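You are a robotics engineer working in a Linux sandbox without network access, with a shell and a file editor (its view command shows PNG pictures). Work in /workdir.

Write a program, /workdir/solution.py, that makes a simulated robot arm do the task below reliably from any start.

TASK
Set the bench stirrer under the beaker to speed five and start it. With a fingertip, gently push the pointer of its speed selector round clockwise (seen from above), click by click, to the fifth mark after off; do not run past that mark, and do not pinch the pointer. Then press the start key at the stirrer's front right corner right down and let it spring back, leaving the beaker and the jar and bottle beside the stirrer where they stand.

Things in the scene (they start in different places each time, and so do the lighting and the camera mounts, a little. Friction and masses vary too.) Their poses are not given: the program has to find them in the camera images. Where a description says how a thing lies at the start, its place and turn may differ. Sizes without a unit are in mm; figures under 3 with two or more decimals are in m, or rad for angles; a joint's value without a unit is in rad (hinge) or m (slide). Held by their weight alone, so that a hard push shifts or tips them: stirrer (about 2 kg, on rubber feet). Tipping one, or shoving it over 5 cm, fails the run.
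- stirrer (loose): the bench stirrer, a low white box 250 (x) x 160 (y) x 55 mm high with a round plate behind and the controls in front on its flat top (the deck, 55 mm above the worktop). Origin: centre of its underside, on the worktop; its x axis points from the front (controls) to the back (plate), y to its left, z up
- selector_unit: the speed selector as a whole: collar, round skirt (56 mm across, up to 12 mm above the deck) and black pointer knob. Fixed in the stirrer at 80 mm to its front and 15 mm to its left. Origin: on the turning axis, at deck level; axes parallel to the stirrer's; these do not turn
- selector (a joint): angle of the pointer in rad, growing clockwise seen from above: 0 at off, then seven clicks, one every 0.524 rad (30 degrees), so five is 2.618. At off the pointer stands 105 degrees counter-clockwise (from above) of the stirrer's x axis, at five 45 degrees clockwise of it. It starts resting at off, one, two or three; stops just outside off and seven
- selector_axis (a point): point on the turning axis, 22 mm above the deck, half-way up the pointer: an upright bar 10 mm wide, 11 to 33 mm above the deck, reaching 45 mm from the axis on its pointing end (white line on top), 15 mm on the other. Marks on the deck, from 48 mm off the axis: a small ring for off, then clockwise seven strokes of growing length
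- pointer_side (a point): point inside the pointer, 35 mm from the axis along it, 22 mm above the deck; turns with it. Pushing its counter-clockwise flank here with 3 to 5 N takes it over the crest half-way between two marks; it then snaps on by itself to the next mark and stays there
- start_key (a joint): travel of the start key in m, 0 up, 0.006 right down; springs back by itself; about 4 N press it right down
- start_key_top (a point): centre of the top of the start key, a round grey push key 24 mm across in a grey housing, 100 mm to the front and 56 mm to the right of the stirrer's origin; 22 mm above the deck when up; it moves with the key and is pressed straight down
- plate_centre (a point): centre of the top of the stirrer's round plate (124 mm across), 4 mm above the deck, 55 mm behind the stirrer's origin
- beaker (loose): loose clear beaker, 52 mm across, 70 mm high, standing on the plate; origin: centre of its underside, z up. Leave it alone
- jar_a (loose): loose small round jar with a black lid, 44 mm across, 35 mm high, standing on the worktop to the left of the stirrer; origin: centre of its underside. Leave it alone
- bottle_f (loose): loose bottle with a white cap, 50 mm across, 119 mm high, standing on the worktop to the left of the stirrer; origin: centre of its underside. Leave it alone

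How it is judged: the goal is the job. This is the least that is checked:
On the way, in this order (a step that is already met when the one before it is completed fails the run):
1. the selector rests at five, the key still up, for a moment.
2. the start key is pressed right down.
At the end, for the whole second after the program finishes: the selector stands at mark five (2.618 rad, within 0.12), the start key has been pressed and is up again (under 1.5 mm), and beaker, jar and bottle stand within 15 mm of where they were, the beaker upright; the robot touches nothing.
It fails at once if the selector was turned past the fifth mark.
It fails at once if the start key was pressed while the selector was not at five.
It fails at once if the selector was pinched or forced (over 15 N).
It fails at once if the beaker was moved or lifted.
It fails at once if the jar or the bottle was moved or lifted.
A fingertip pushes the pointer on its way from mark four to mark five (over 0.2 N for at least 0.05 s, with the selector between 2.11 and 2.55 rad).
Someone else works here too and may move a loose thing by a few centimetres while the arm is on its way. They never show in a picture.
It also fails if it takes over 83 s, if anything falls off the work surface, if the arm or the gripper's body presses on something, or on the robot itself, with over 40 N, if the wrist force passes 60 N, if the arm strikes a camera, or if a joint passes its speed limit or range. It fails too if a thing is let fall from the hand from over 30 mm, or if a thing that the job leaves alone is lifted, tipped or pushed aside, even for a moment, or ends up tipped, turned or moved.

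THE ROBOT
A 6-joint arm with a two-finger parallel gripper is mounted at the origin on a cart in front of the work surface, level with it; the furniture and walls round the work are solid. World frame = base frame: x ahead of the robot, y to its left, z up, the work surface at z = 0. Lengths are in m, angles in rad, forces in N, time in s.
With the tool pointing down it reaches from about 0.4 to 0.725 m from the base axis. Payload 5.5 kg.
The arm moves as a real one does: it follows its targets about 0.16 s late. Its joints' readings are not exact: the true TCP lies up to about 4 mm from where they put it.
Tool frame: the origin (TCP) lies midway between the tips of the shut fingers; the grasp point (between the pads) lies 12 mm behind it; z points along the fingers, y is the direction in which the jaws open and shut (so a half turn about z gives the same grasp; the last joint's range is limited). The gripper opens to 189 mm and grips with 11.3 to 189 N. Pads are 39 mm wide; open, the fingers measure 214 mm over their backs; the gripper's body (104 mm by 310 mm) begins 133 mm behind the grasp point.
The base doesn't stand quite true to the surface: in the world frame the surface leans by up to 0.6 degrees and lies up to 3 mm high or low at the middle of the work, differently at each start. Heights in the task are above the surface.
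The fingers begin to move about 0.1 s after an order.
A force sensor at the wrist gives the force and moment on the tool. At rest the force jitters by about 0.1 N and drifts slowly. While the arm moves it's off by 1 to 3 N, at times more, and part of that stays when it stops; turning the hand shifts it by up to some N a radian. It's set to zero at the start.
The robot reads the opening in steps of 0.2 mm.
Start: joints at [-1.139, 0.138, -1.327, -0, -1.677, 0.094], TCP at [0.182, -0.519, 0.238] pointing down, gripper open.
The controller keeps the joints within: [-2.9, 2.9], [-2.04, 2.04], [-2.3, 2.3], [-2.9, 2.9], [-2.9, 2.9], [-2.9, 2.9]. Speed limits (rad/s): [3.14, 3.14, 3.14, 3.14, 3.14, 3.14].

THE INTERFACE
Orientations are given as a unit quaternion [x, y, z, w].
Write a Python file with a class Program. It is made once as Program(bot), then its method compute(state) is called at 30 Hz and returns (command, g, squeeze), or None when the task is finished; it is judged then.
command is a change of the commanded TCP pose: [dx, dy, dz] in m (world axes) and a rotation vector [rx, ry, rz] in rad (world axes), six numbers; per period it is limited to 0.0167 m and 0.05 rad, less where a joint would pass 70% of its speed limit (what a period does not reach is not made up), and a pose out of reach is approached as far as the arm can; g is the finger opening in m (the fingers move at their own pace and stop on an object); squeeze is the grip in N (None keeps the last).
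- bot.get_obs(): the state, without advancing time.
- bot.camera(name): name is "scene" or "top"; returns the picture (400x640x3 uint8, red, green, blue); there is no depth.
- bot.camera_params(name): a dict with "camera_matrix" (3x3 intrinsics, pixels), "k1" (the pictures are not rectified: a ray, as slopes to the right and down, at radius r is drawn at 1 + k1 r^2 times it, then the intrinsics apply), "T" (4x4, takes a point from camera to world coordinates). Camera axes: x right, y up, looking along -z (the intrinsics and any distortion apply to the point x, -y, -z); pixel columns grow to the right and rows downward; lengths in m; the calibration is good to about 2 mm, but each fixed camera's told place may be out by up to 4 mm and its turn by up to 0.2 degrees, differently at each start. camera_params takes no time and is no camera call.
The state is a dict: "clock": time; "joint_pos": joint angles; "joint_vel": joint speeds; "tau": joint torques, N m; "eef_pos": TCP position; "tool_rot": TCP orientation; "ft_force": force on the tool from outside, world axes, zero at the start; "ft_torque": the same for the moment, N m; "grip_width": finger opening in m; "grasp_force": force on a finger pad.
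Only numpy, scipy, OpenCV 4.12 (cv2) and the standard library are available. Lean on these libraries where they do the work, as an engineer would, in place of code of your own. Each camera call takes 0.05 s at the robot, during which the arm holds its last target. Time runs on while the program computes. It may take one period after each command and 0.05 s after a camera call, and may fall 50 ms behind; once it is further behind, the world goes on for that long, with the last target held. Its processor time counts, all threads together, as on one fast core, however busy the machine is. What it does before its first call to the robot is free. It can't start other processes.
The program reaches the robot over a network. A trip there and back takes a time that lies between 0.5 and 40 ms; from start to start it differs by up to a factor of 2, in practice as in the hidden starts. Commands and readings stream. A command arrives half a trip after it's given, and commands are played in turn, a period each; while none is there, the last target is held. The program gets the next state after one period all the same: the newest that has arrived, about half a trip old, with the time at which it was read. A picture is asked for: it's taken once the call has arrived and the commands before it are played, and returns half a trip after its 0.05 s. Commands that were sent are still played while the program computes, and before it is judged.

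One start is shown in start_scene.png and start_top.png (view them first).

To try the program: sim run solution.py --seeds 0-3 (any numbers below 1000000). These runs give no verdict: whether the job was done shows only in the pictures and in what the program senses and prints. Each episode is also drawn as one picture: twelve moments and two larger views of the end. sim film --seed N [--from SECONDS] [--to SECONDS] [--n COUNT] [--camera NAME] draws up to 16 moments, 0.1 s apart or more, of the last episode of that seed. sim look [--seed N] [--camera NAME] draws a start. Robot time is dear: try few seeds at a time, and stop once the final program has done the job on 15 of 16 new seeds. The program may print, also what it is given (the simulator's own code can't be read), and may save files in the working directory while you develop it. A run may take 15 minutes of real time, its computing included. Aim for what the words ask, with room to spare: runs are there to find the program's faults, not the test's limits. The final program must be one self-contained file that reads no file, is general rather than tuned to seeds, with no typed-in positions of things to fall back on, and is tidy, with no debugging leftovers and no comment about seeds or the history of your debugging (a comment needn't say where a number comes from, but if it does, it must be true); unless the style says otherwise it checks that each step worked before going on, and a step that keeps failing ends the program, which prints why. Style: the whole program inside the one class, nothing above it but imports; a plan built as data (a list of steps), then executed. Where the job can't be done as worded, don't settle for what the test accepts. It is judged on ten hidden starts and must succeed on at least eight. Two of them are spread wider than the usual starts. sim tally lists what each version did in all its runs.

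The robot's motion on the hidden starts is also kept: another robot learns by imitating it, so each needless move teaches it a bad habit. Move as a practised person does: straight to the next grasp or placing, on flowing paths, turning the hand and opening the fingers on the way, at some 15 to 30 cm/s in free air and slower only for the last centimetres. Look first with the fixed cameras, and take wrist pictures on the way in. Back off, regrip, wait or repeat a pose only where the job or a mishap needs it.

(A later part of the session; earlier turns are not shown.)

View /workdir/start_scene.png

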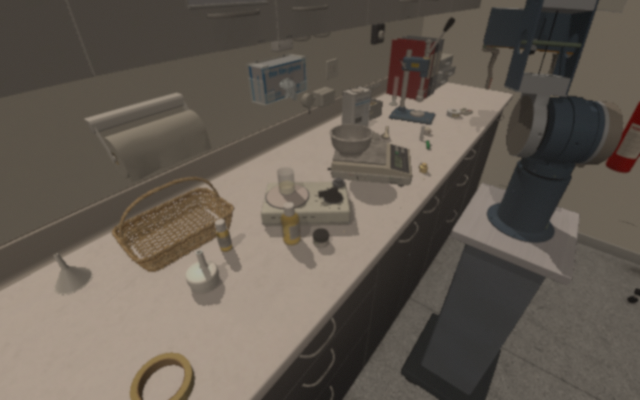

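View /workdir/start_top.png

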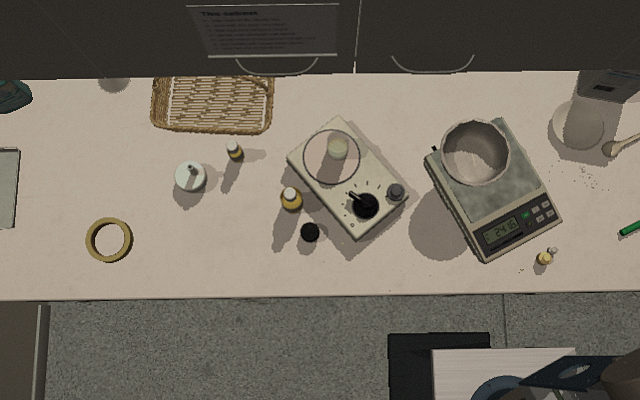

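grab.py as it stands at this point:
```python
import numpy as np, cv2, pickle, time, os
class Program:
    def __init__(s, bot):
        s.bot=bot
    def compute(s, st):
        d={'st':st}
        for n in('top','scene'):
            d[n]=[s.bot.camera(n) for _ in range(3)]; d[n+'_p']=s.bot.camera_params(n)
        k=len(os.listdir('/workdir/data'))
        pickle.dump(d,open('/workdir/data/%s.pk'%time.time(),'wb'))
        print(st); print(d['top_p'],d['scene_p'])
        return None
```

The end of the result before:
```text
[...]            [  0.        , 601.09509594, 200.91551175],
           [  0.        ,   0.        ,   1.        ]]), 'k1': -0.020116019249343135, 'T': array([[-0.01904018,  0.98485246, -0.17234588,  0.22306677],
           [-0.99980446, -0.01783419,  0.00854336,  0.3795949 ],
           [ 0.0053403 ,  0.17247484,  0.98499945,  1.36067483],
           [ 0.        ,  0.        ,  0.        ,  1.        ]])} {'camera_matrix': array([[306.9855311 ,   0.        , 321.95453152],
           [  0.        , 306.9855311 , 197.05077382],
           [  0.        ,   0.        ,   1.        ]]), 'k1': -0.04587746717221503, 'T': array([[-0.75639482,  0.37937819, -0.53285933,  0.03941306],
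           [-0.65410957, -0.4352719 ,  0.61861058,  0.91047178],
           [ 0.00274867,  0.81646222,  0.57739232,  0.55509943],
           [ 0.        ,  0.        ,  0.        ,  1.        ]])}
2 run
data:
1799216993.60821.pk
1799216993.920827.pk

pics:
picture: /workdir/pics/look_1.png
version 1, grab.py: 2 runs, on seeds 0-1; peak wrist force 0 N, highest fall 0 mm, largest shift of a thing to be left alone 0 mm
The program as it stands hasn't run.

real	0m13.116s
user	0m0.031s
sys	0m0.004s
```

```bash
cd /workdir; for s in 3 4 5 6 7 8 9 10 11 12 13; do sim look --seed $s --camera top; done; ls pics; python3 -c "
import cv2,numpy as np
im=[cv2.imread('pics/look_%d.png'%i) for i in range(1,13)]
print(im[0].shape)
cv2.imwrite('m.png',np.vstack([np.hstack(im[i:i+3]) for i in range(0,12,3)]))"
```

View /workdir/m.png

```text
picture: /workdir/pics/look_2.png
picture: /workdir/pics/look_3.png
picture: /workdir/pics/look_4.png
picture: /workdir/pics/look_5.png
picture: /workdir/pics/look_6.png
picture: /workdir/pics/look_7.png
picture: /workdir/pics/look_8.png
picture: /workdir/pics/look_9.png
picture: /workdir/pics/look_10.png
picture: /workdir/pics/look_11.png
picture: /workdir/pics/look_12.png
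look_1.png
look_10.png
look_11.png
look_12.png
look_2.png
look_3.png
look_4.png
look_5.png
look_6.png
look_7.png
look_8.png
look_9.png
(400, 640, 3)
```

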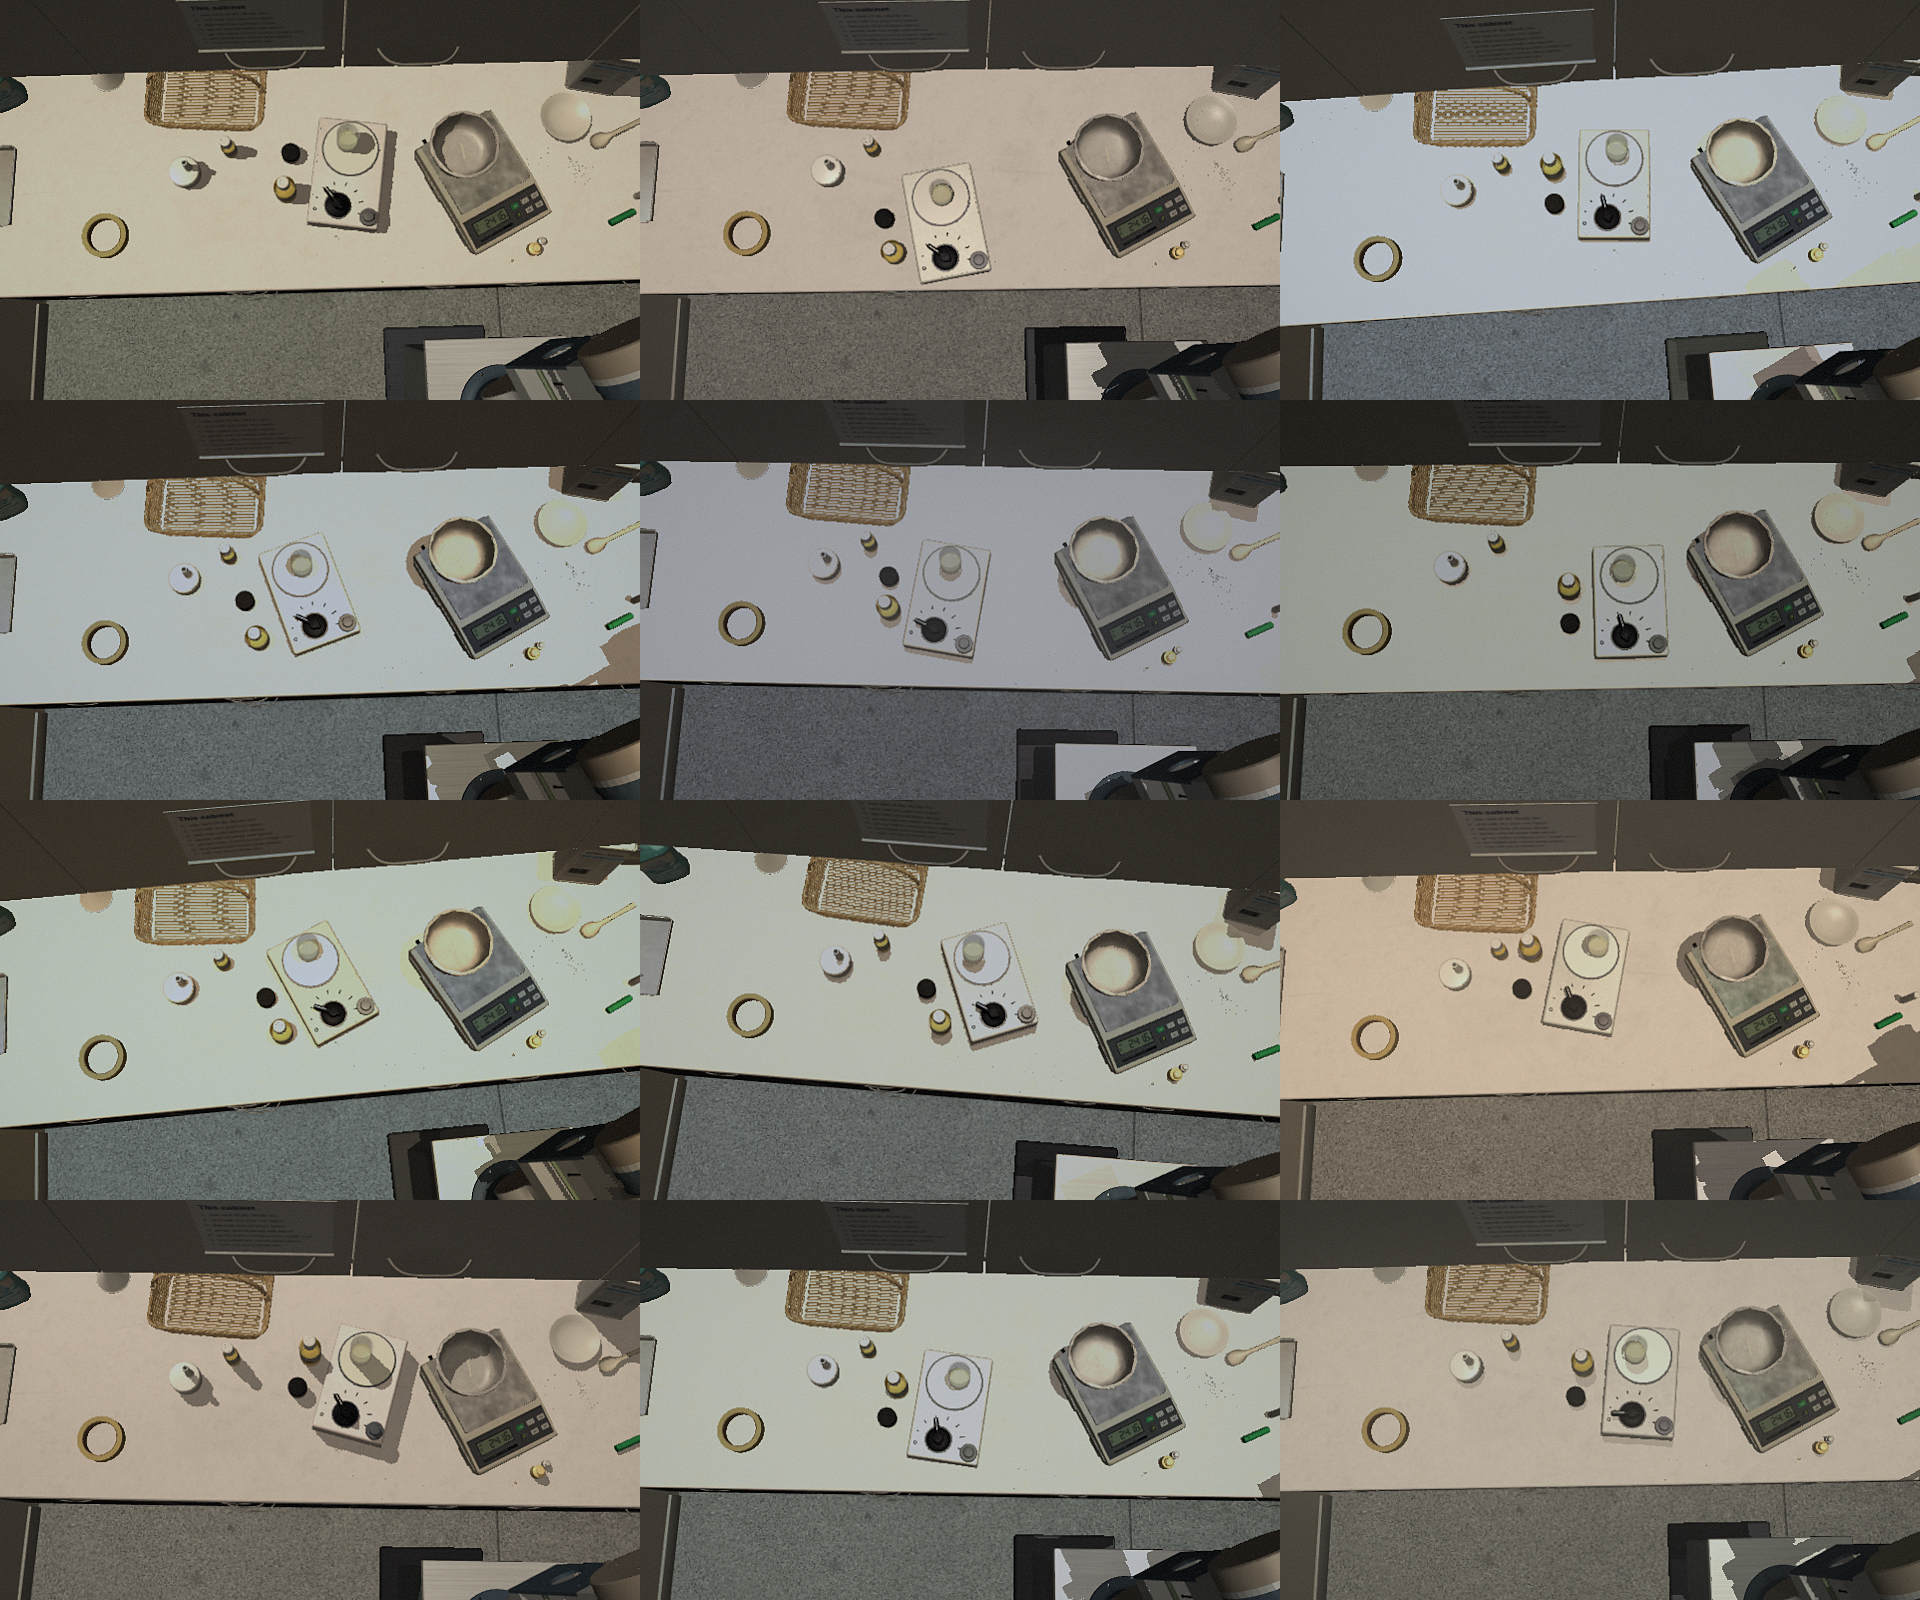

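```bash
cd /workdir; sim run grab.py --seeds 2-13 | grep -c ran; cat > util.py <<'E'
import numpy as np, cv2, pickle, glob
def load(): return [pickle.load(open(f,'rb')) for f in sorted(glob.glob('data/*.pk'))]
def proj(p,P):
    T=p['T'];c=(P-T[:3,3])@T[:3,:3]
    x=c[...,0]/-c[...,2];y=c[...,1]/c[...,2];s=1+p['k1']*(x*x+y*y);K=p['camera_matrix']
    return np.stack([K[0,0]*x*s+K[0,2],K[1,1]*y*s+K[1,2]],-1)
def rect(im,p,z,x0,x1,y0,y1,r):
    X,Y=np.meshgrid(np.arange(x1,x0,-r),np.arange(y1,y0,-r),indexing='ij')
    uv=proj(p,np.stack([X,Y,0*X+z],-1)).astype('f4')
    return cv2.remap(im,uv[...,0],uv[...,1],cv2.INTER_CUBIC)
E
python3 -c "
from util import *
D=load()
im=[rect(d['top'][0],d['top_p'],.055,.25,.7,.12,.57,.001)[:450,:450,::-1] for d in D[:12]]
cv2.imwrite('m.png',np.vstack([np.hstack(im[i:i+4]) for i in range(0,12,4)]))
a=D[0]['top'];print((a[0].astype(float)-a[1]).std())
cv2.imwrite('m2.png',np.hstack([cv2.resize(cv2.imread('start_top.png')[110:250,270:420],None,fx=6,fy=6,interpolation=cv2.INTER_CUBIC),cv2.resize(cv2.imread('start_scene.png')[160:230+0,255:360],None,fx=12,fy=12,interpolation=cv2.INTER_CUBIC)]))
"
```

View /workdir/m.png

View /workdir/m2.png

```text
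12
3.1514722760180542
```

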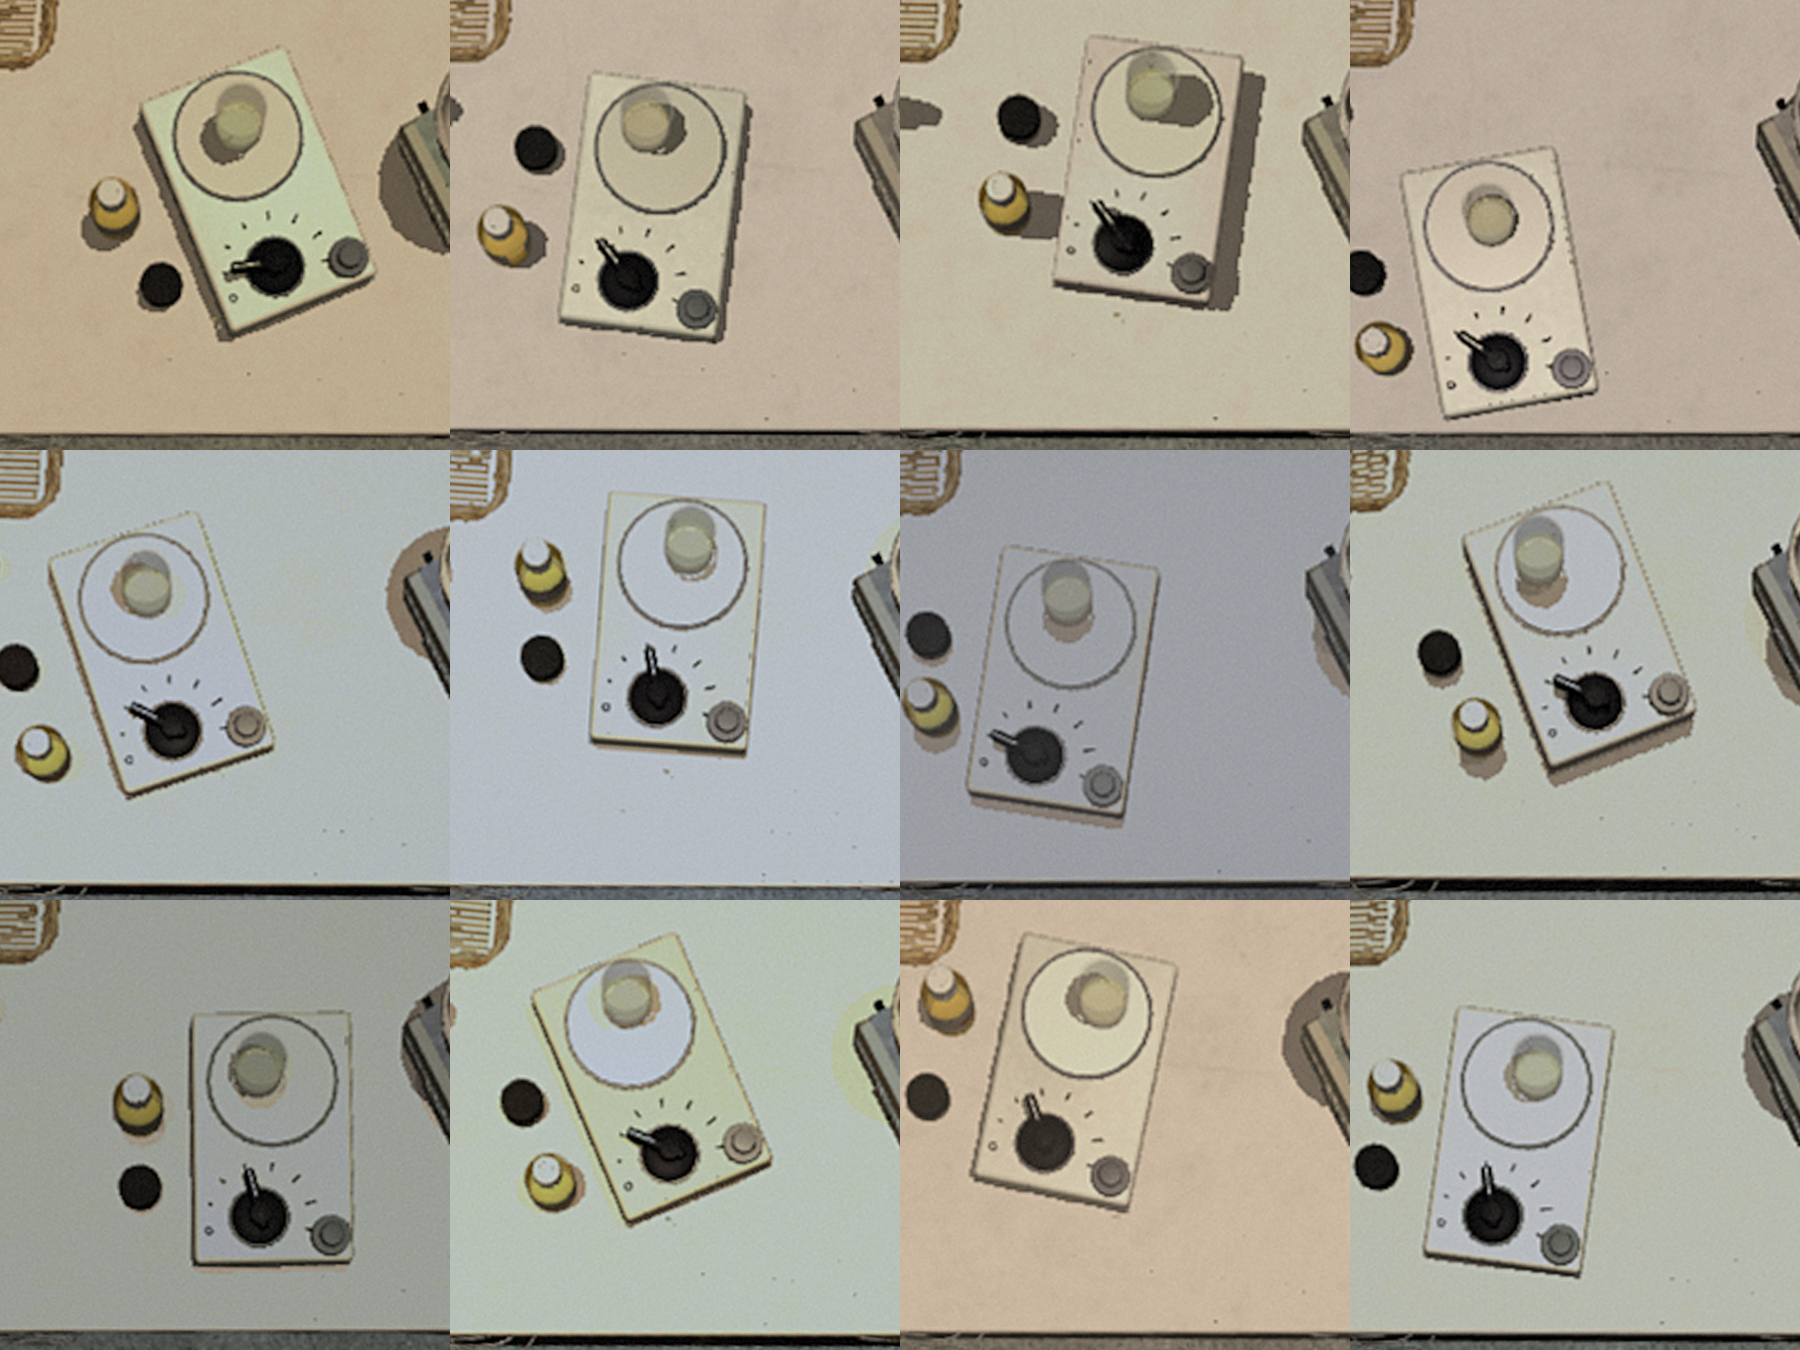

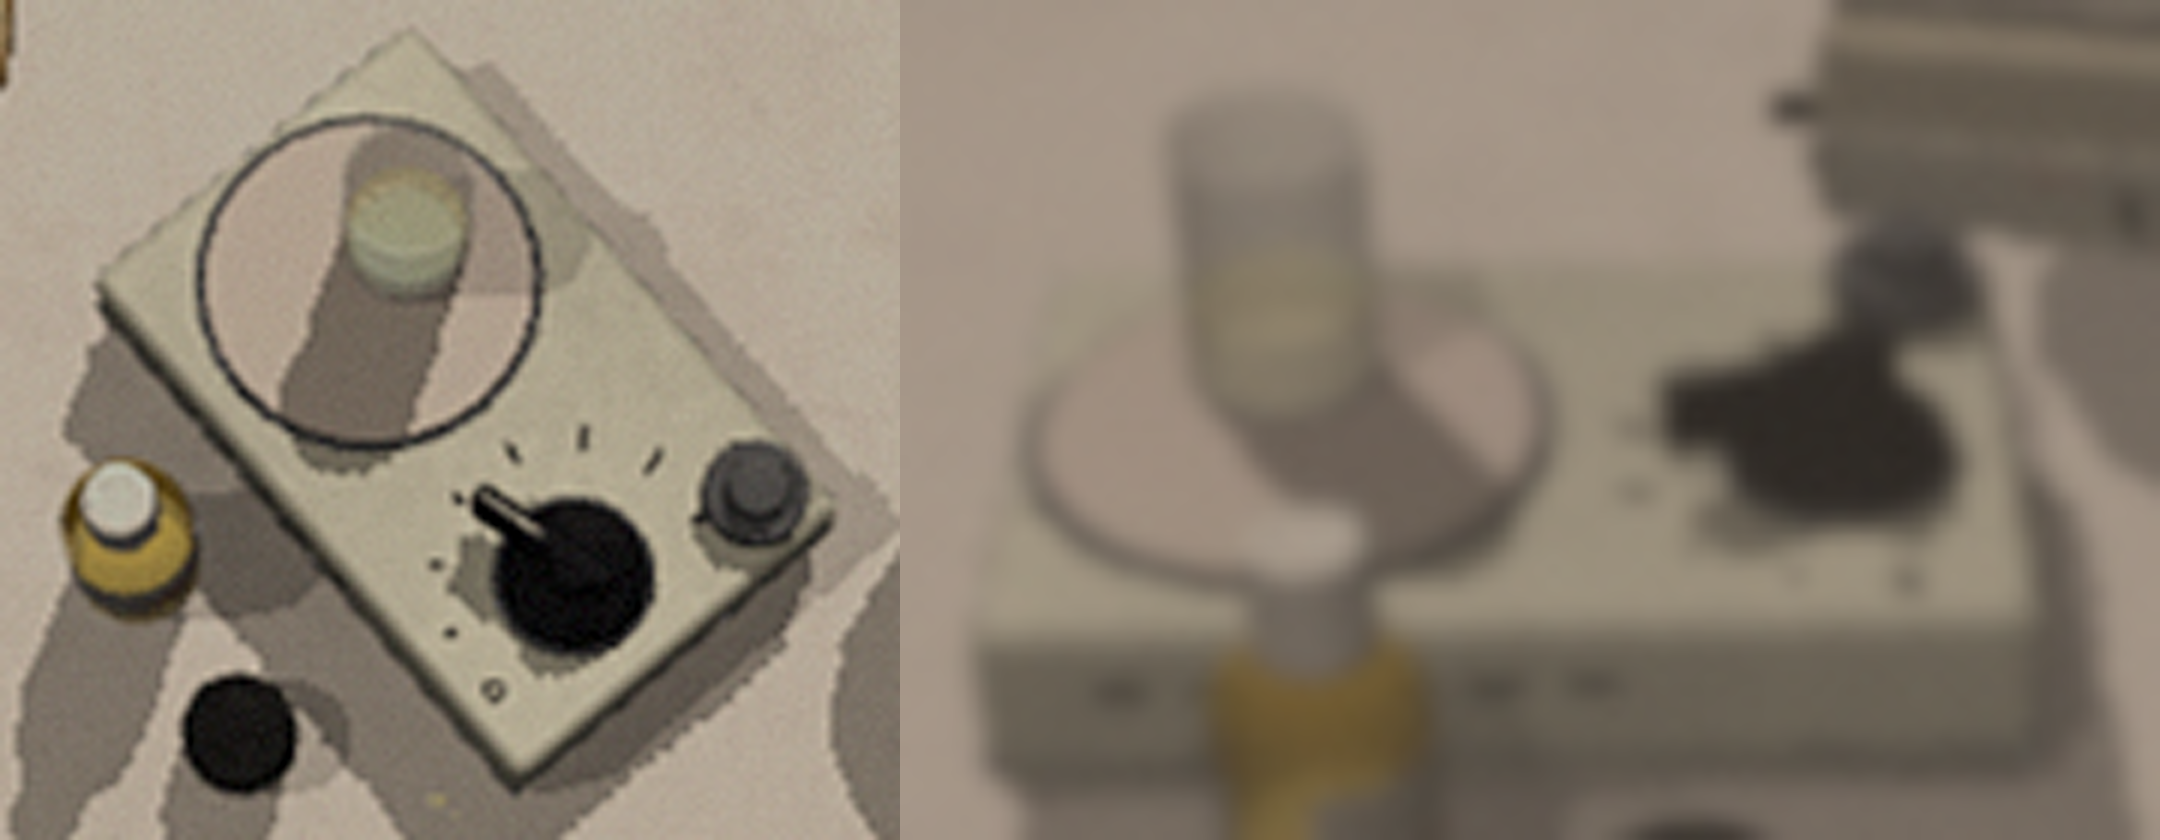

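```bash
cd /workdir; cat > per.py <<'E'
import numpy as np, cv2, time
from scipy.optimize import least_squares
from util import *
DECK=.055; KNOB=np.array([-.08,.015]); PLATE=np.array([.055,0]); KEY=np.array([-.1,-.056])
def samp(g,p,P):
    uv=proj(p,P).astype('f4'); return cv2.remap(g,uv[...,0],uv[...,1],cv2.INTER_LINEAR,borderMode=cv2.BORDER_REPLICATE)
def xyz(xy,z): return np.concatenate([xy,np.full(xy.shape[:-1]+(1,),z)],-1)
def coarse(g,p):
    r=.0025
    G=np.stack(np.meshgrid(np.arange(.2,.85,r),np.arange(-.1,.8,r),indexing='ij'),-1)
    v=np.log(samp(g,p,xyz(G,DECK+.005))+10)
    ridge=np.minimum(cv2.morphologyEx(v,cv2.MORPH_BLACKHAT,np.ones((5,5))),.4)
    d=np.hypot(*np.mgrid[-30:31,-30:31])*r
    ring=(abs(d-.064)<.002)*1.; ring/=ring.sum(); o=(abs(abs(d-.064)-.007)<.002)*1.; ring-=o/o.sum()
    disc=(d<.026)*1.; disc/=disc.sum(); o=((d>.031)&(d<.04))*1.; disc=o/o.sum()-disc
    R=cv2.filter2D(ridge,-1,ring);Dk=cv2.filter2D(v,-1,disc)
    i=np.unravel_index(R.argmax(),R.shape)
    m=abs(np.linalg.norm(G-G[i],axis=-1)-.1358)<.006
    j=np.unravel_index((Dk*m).argmax(),R.shape)
    R2=R.copy();R2[np.linalg.norm(G-G[i],axis=-1)<.02]=0
    return G[i],G[j],R[i],R2.max(),Dk[j]
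def circ(pts,c,r):
    f=least_squares(lambda q:np.linalg.norm(pts-q[:2],axis=1)*1e3-q[2]*1e3,[*c,r],loss='cauchy',f_scale=.5)
    return f.x,np.median(abs(f.fun))
if __name__=='__main__':
  ims=[]
  for d in load():
    g=cv2.cvtColor(d['top'][0],cv2.COLOR_RGB2GRAY).astype('f4');p=d['top_p']
    t=time.time();pl,kn,a,b,c=coarse(g,p);t=time.time()-t
    A=np.linspace(0,2*np.pi,72,endpoint=False);U=np.stack([np.cos(A),np.sin(A)],-1)
    rr=np.arange(.056,.072,.0004);v=cv2.GaussianBlur(samp(g,p,xyz(pl+U[:,None]*rr[:,None],DECK+.002)),(0,0),2,sigmaY=.1)
    x1,e1=circ(pl+U*rr[v.argmin(1)][:,None],pl,.064)
    rr=np.arange(.02,.036,.0004);v=cv2.GaussianBlur(np.log(10+samp(g,p,xyz(kn+U[:,None]*rr[:,None],DECK+.008))),(0,0),2,sigmaY=.1)
    x2,e2=circ(kn+U*rr[np.gradient(v,axis=1).argmax(1)][:,None],kn,.028)
    w=x1[:2]-x2[:2];yaw=np.arctan2(w[1],w[0])-np.arctan2(-.015,.135)
    print(np.round([a,b,c,t],2),np.round(x1*1e3,1),np.round(x2*1e3,1),np.round([e1,e2,np.linalg.norm(w)*1e3,np.degrees(yaw)],2))
    Rm=np.array([[np.cos(yaw),-np.sin(yaw)],[np.sin(yaw),np.cos(yaw)]])
    G=np.stack(np.meshgrid(np.arange(.09,-.06,-.0004),np.arange(.08,-.11,-.0004),indexing='ij'),-1)
    ims.append(samp(g,p,xyz(x2[:2]+G@Rm.T,DECK)))
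  ims.append(np.mean(ims,0));ims.append(np.median(ims,0))
  cv2.imwrite('m.png',np.vstack([np.hstack(ims[i:i+4]) for i in range(0,16,4)]))
E
python3 per.py
```

View /workdir/m.png

```text
[0.35 0.09 2.08 0.09] [563.8 332.6  63.3] [432.9 296.   26.8] [  0.22   0.39 135.88  21.97]
[0.35 0.09 2.01 0.07] [551.2 360.3  63.9] [418.3 392.4  26.9] [  0.22   0.42 136.76  -7.21]
[0.33 0.08 1.97 0.06] [587.7 313.9  63.8] [455.3 347.4  27.4] [  0.24   0.47 136.59  -7.89]
[0.32 0.08 1.74 0.06] [473.6 431.6  63.6] [337.2 422.1  26.3] [  0.22   0.33 136.64  10.31]
[0.3  0.09 1.72 0.06] [551.6 426.6  63.7] [418.1 397.7  26.3] [  0.27   0.32 136.55  18.59]
[0.34 0.08 1.85 0.07] [585.8 337.9  63.6] [451.9 363.5  26.5] [  0.24   0.31 136.25  -4.48]
[0.27 0.08 1.13 0.06] [526.1 399.6  63.9] [393.9 434.9  27.1] [  0.27   0.31 136.86  -8.61]
[0.25 0.09 1.85 0.06] [579.3 360.6  63.5] [447.2 325.9  26.3] [  0.26   0.39 136.62  21.06]
[0.34 0.09 1.75 0.06] [519.1 298.2  63.9] [382.7 311.6  26.5] [  0.18   0.25 137.01   0.72]
[0.28 0.09 1.73 0.06] [575.9 390.5  63.7] [445.2 351.5  26.4] [  0.35   0.39 136.42  22.97]
[0.33 0.1  1.24 0.06] [586.3 383.7  63.9] [456.8 425.1  28. ] [  0.19   0.63 135.93 -11.42]
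[0.34 0.1  1.89 0.06] [516.5 394.1  63.9] [383.6 427.5  26.4] [  0.22   0.26 137.01  -7.76]
[0.35 0.09 2.1  0.06] [582.7 285.6  63.6] [454.9 333.7  27.6] [  0.21   0.69 136.51 -14.26]
[0.35 0.08 1.18 0.07] [557.5 295.1  64.1] [424.  323.5  27.6] [  0.15   0.53 136.51  -5.69]
[ WARN:0@2.127] global loadsave.cpp:1063 imwrite_ Unsupported depth image for selected encoder is fallbacked to CV_8U.
```

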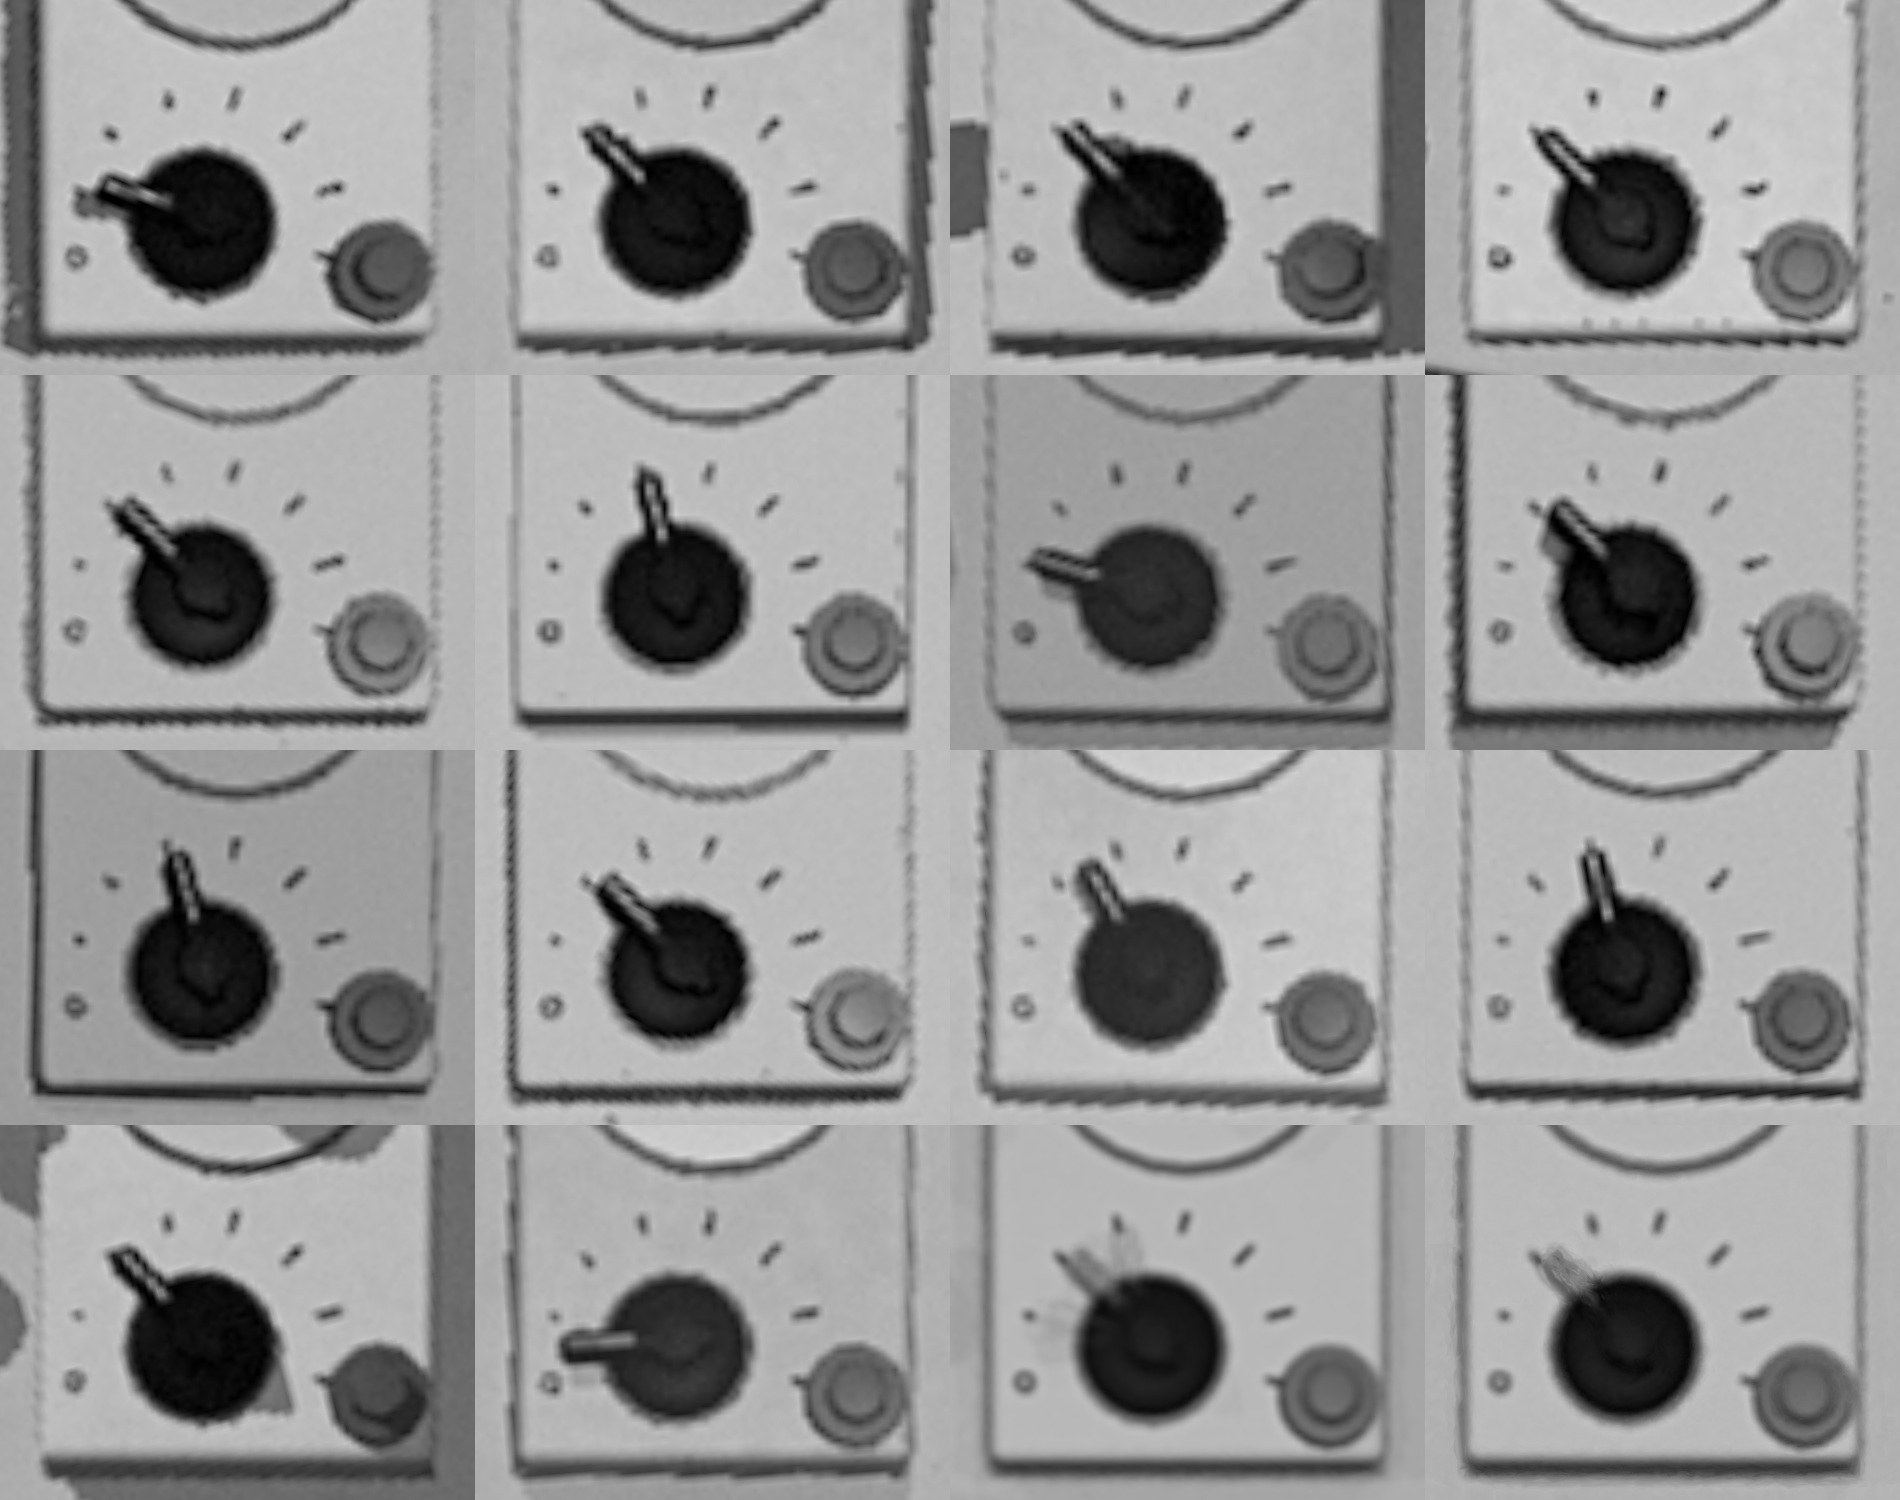

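```bash
cd /workdir; cat > per2.py <<'E'
from per import *
ims=[]
for n,d in enumerate(load()):
  out=[]
  for k in range(3):
    g=cv2.cvtColor(d['top'][k],cv2.COLOR_RGB2GRAY).astype('f4');p=d['top_p']
    pl,kn,a,b,c=coarse(g,p)
    A=np.linspace(0,2*np.pi,72,endpoint=False);U=np.stack([np.cos(A),np.sin(A)],-1)
    rr=np.arange(.056,.072,.0004);v=cv2.GaussianBlur(samp(g,p,xyz(pl+U[:,None]*rr[:,None],DECK+.002)),(0,0),2,sigmaY=.1)
    x1,e1=circ(pl+U*rr[v.argmin(1)][:,None],pl,.064)
    rr=np.arange(.02,.036,.0004);v=cv2.GaussianBlur(np.log(10+samp(g,p,xyz(kn+U[:,None]*rr[:,None],DECK+.010))),(0,0),2,sigmaY=.1)
    x2,e2=circ(kn+U*rr[np.gradient(v,axis=1).argmax(1)][:,None],kn,.028)
    w=x1[:2]-x2[:2];yaw=np.arctan2(w[1],w[0])-np.arctan2(-.015,.135)
    S=np.radians(np.arange(-15,225,1.));a=yaw+np.radians(105)-S
    u=np.stack([np.cos(a),np.sin(a)],-1)[:,None];t=np.stack([-np.sin(a),np.cos(a)],-1)[:,None];r=np.arange(.02,.043,.001)[:,None]
    f=lambda o:samp(g,p,xyz(x2[:2]+u*r+t*o,DECK+.033))
    sc=(f(0)-np.maximum(f(.0032),f(-.0032))).mean(1)
    out.append((np.degrees(S[sc.argmax()]).round(),sc.max().round(),np.sort(sc[abs(S-S[sc.argmax()])>.2])[-1].round()))
    if n in(9,10,13,6):
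      Rm=np.array([[np.cos(yaw),-np.sin(yaw)],[np.sin(yaw),np.cos(yaw)]])
      G=np.stack(np.meshgrid(np.arange(.06,-.06,-.0003),np.arange(.06,-.06,-.0003),indexing='ij'),-1)
      ims.append(samp(g,p,xyz(x2[:2]+G@Rm.T,DECK+.033)))
  print(n,np.array(out).tolist())
cv2.imwrite('m.png',np.vstack([np.hstack(ims[i:i+3]) for i in range(0,12,3)]).astype('u1'))
E
python3 per2.py
```

View /workdir/m.png

```text
0 [[32.0, 63.0, 1.0], [32.0, 63.0, -1.0], [32.0, 64.0, -0.0]]
1 [[61.0, 85.0, 2.0], [61.0, 85.0, 2.0], [61.0, 88.0, 1.0]]
2 [[61.0, 87.0, 3.0], [62.0, 85.0, 2.0], [62.0, 85.0, 3.0]]
3 [[61.0, 93.0, 4.0], [61.0, 91.0, 3.0], [61.0, 93.0, 4.0]]
4 [[62.0, 59.0, 2.0], [62.0, 60.0, 2.0], [62.0, 58.0, 2.0]]
5 [[90.0, 82.0, 2.0], [90.0, 83.0, 2.0], [90.0, 85.0, 3.0]]
6 [[31.0, 48.0, 1.0], [31.0, 49.0, 1.0], [31.0, 49.0, 1.0]]
7 [[62.0, 59.0, 2.0], [62.0, 60.0, 3.0], [62.0, 61.0, 2.0]]
8 [[91.0, 64.0, 4.0], [91.0, 66.0, 4.0], [91.0, 67.0, 3.0]]
9 [[62.0, 56.0, 4.0], [62.0, 57.0, 6.0], [62.0, 56.0, 4.0]]
10 [[75.0, 61.0, 2.0], [75.0, 60.0, 2.0], [75.0, 62.0, 2.0]]
11 [[90.0, 81.0, 2.0], [90.0, 83.0, 2.0], [90.0, 83.0, 1.0]]
12 [[61.0, 70.0, -0.0], [61.0, 70.0, -0.0], [61.0, 70.0, 0.0]]
13 [[12.0, 34.0, 1.0], [12.0, 33.0, 1.0], [12.0, 33.0, 1.0]]
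```

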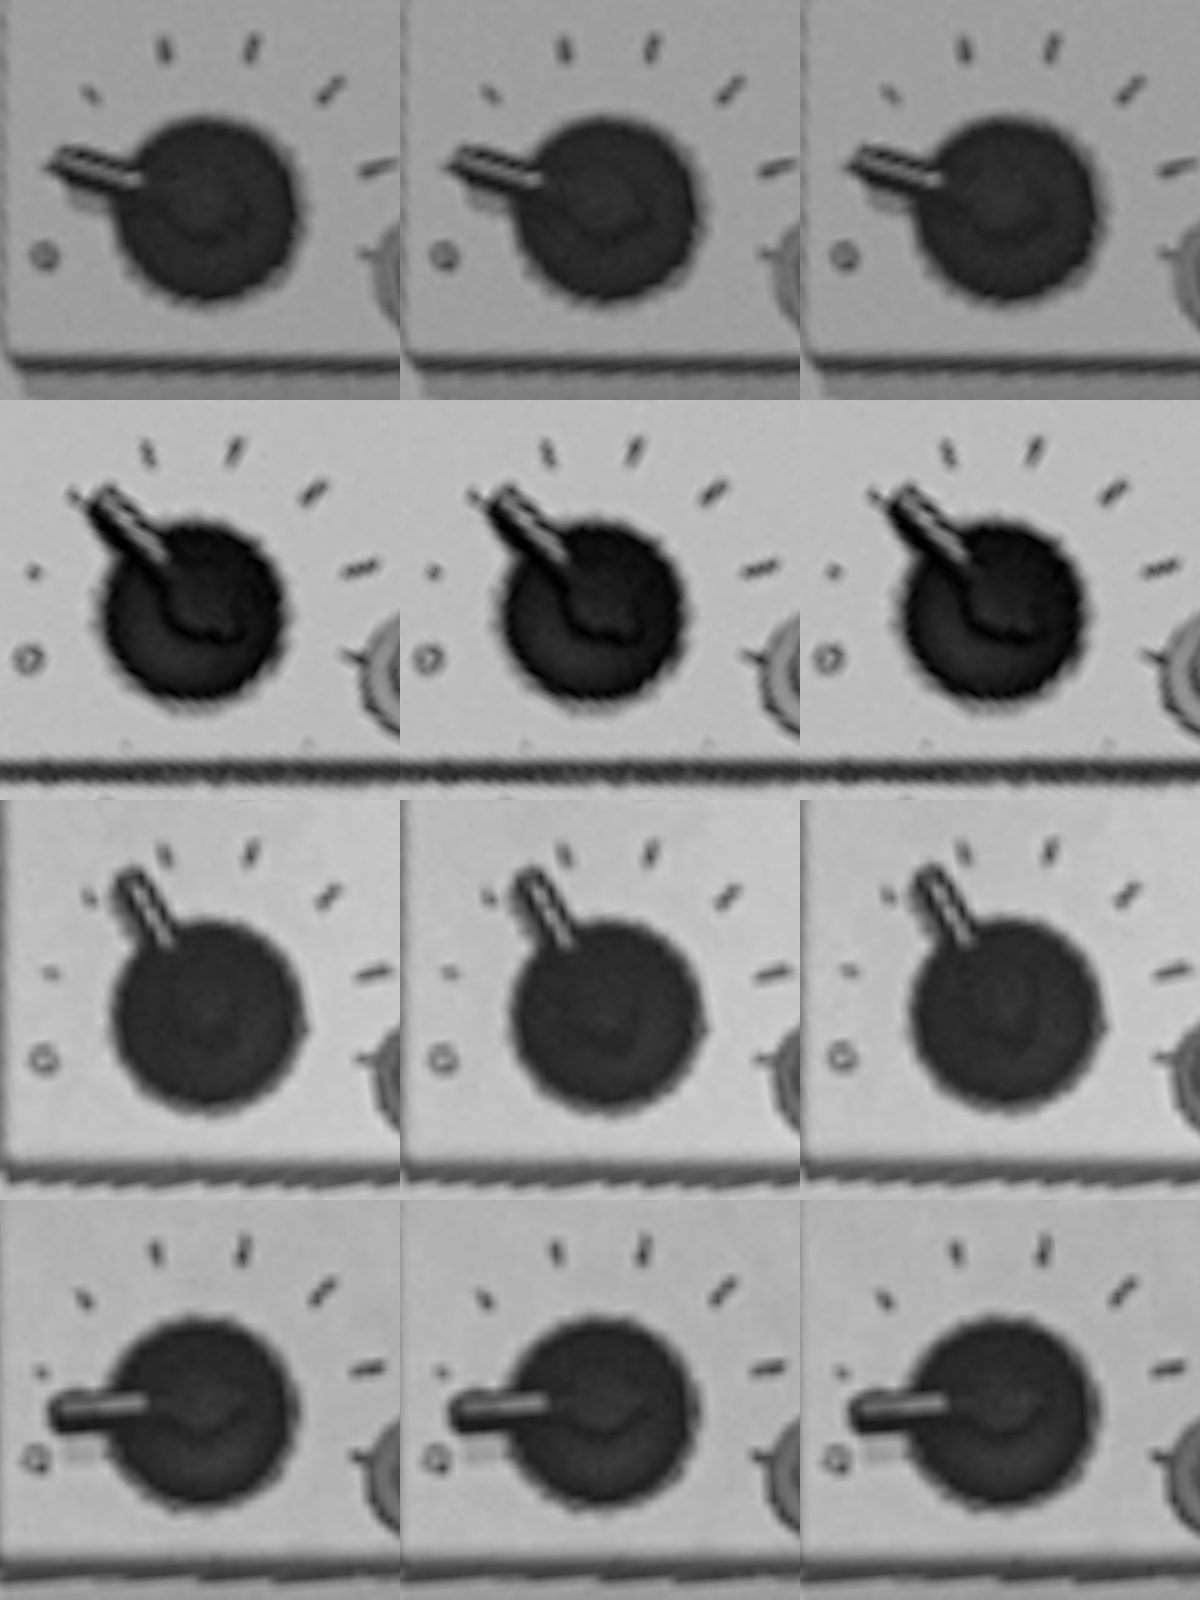

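```bash
cd /workdir; mkdir -p logs; cat > explore.py <<'E'
import numpy as np, cv2, pickle, time
from scipy.spatial.transform import Rotation as Rot
from scipy.interpolate import BSpline
from scipy.optimize import least_squares
DECK=.055
def proj(p,P):
    T=p['T'];c=(P-T[:3,3])@T[:3,:3]
    x=c[...,0]/-c[...,2];y=c[...,1]/c[...,2];s=1+p['k1']*(x*x+y*y);K=p['camera_matrix']
    return np.stack([K[0,0]*x*s+K[0,2],K[1,1]*y*s+K[1,2]],-1)
E
sed -n '/^def samp/,/^if __name__/p' per.py | head -n -1 >> explore.py; cat >> explore.py <<'E'
def find(im,p):
    g=cv2.cvtColor(im,cv2.COLOR_RGB2GRAY).astype('f4')
    pl,kn,a,b,c=coarse(g,p)
    A=np.linspace(0,2*np.pi,72,endpoint=False);U=np.stack([np.cos(A),np.sin(A)],-1)
    rr=np.arange(.056,.072,.0004);v=cv2.GaussianBlur(samp(g,p,xyz(pl+U[:,None]*rr[:,None],DECK+.002)),(0,0),2,sigmaY=.1)
    x1,e1=circ(pl+U*rr[v.argmin(1)][:,None],pl,.064)
    rr=np.arange(.02,.036,.0004);v=cv2.GaussianBlur(np.log(10+samp(g,p,xyz(kn+U[:,None]*rr[:,None],DECK+.010))),(0,0),2,sigmaY=.1)
    x2,e2=circ(kn+U*rr[np.gradient(v,axis=1).argmax(1)][:,None],kn,.028)
    w=x1[:2]-x2[:2];yaw=np.arctan2(w[1],w[0])-np.arctan2(-.015,.135)
    S=np.radians(np.arange(-15,225,1.));a=yaw+np.radians(105)-S
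    u=np.stack([np.cos(a),np.sin(a)],-1)[:,None];t=np.stack([-np.sin(a),np.cos(a)],-1)[:,None];r=np.arange(.02,.043,.001)[:,None]
    f=lambda o:samp(g,p,xyz(x2[:2]+u*r+t*o,DECK+.033))
    sc=(f(0)-np.maximum(f(.0032),f(-.0032))).mean(1)
    return x2[:2],yaw,S[sc.argmax()]
def rot(a): return np.array([[np.cos(a),-np.sin(a)],[np.sin(a),np.cos(a)]])
class Program:
    def __init__(s,bot):
        s.bot=bot;s.g=s.run();s.L=[];s.I=[];s.tag='';s.P={n:bot.camera_params(n) for n in('top','scene')}
    def compute(s,st):
        s.st=st
        if not s.L: s.p=st['eef_pos'].copy();s.R=Rot.from_quat(st['tool_rot']);m=s.R.as_matrix();s.q=np.r_[s.p,np.arctan2(m[1,0],m[0,0])]
        q=next(s.g,None)
        if q is None:
            pickle.dump(dict(L=s.L,I=s.I,P=s.P,f=s.f),open('/workdir/logs/%.1f.pk'%time.time(),'wb'));return None
        s.L.append((s.tag,q.copy(),st));s.q=q
        R=Rot.from_euler('xz',[np.pi,q[3]]);d=np.r_[q[:3]-s.p,(R*s.R.inv()).as_rotvec()];s.p=q[:3].copy();s.R=R
        return d,0.,20.
    def snap(s):
        s.I.append((s.tag,s.st,s.bot.camera('top'),s.bot.camera('scene')))
    def line(s,q,T):
        a=s.q.copy();n=int(T*30)
        for i in range(1,n+1): yield a+(q-a)*(1-np.cos(np.pi*i/n))/2
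    def run(s):
        s.snap();s.f=k,yaw,sel=find(s.I[0][2],s.P['top']);print(s.f)
        be=np.radians(12)
        def pose(th,z=DECK+.021):
            a=yaw+np.radians(105)-th
            return np.r_[k+rot(a)@(np.array([.045,.005])+rot(-be)@[-.002,.0125]),z,a-be]
        th=sel-np.radians(22);g=pose(th,.14);a=s.q.copy()
        a0,a1=np.arctan2(a[1],a[0]),np.arctan2(g[1],g[0]);r0,r1=np.hypot(*a[:2]),np.hypot(*g[:2]);n=150;s.tag='go'
        for i in range(1,n+1):
            u=(1-np.cos(np.pi*i/n))/2;r=r0+(r1-r0)*u-.09*4*u*(1-u);az=a0+(a1-a0)*u
            yield np.r_[r*np.cos(az),r*np.sin(az),a[2]+(g[2]-a[2])*u**10,a[3]+(g[3]-a[3])*u]
            if i%12==0 and i>40:s.snap()
        for i in range(8): yield s.q
        s.snap();k2,y2,_=find(s.I[-1][2],s.P['top'])
        s.tag='down'
        f0=s.st['ft_force']
        for q in s.line(pose(th),1.3):
            yield q
            if s.st['ft_force'][2]-f0[2]>6: return
        for i in range(8): yield s.q
        s.snap();s.tag='push'
        while th<np.radians(141):
            th+=np.radians(35)/30;yield pose(th)
            if np.linalg.norm(s.st['ft_force']-f0)>12:return
        for i in range(12): yield s.q
        s.snap();s.tag='up'
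        yield from s.line(pose(th-.1,DECK+.055),.6)
        key=k+rot(yaw)@[-.02,-.071]
        yield from s.line(np.r_[key,DECK+.055,s.q[3]],.7)
        yield from s.line(np.r_[key,DECK+.032,s.q[3]],.5)
        for i in range(6): yield s.q
        s.snap();s.tag='key';f0=s.st['ft_force']
        while s.st['ft_force'][2]-f0[2]<7 and s.q[2]>DECK+.005: yield s.q-[0,0,.0003,0]
        for i in range(12): yield s.q
        s.tag='end'
        yield from s.line(s.q+[0,0,.05,0],1)
        for i in range(6): yield s.q
        s.snap()
E
sim run explore.py --seeds 0 --film; ls pics logs
```

```text
seed 0: ran (18.93 s, 0.1 s of it while the program computed)
  peaks (forces smoothed over 0.04 s; joint_speed as a share of its limit): {'wrist_N': 24.5, 'joint_speed': 0.2}
  printed:
    (array([0.41794823, 0.39229558]), np.float64(-0.12480413857183036), np.float64(1.064650843716541))
seed 0 drawn, picture: /workdir/pics/film_15_0.png
1 run
logs:
1799217309.6.pk

pics:
film_15_0.png
look_1.png
look_10.png
look_11.png
look_12.png
look_2.png
look_3.png
look_4.png
look_5.png
look_6.png
look_7.png
look_8.png
look_9.png
```

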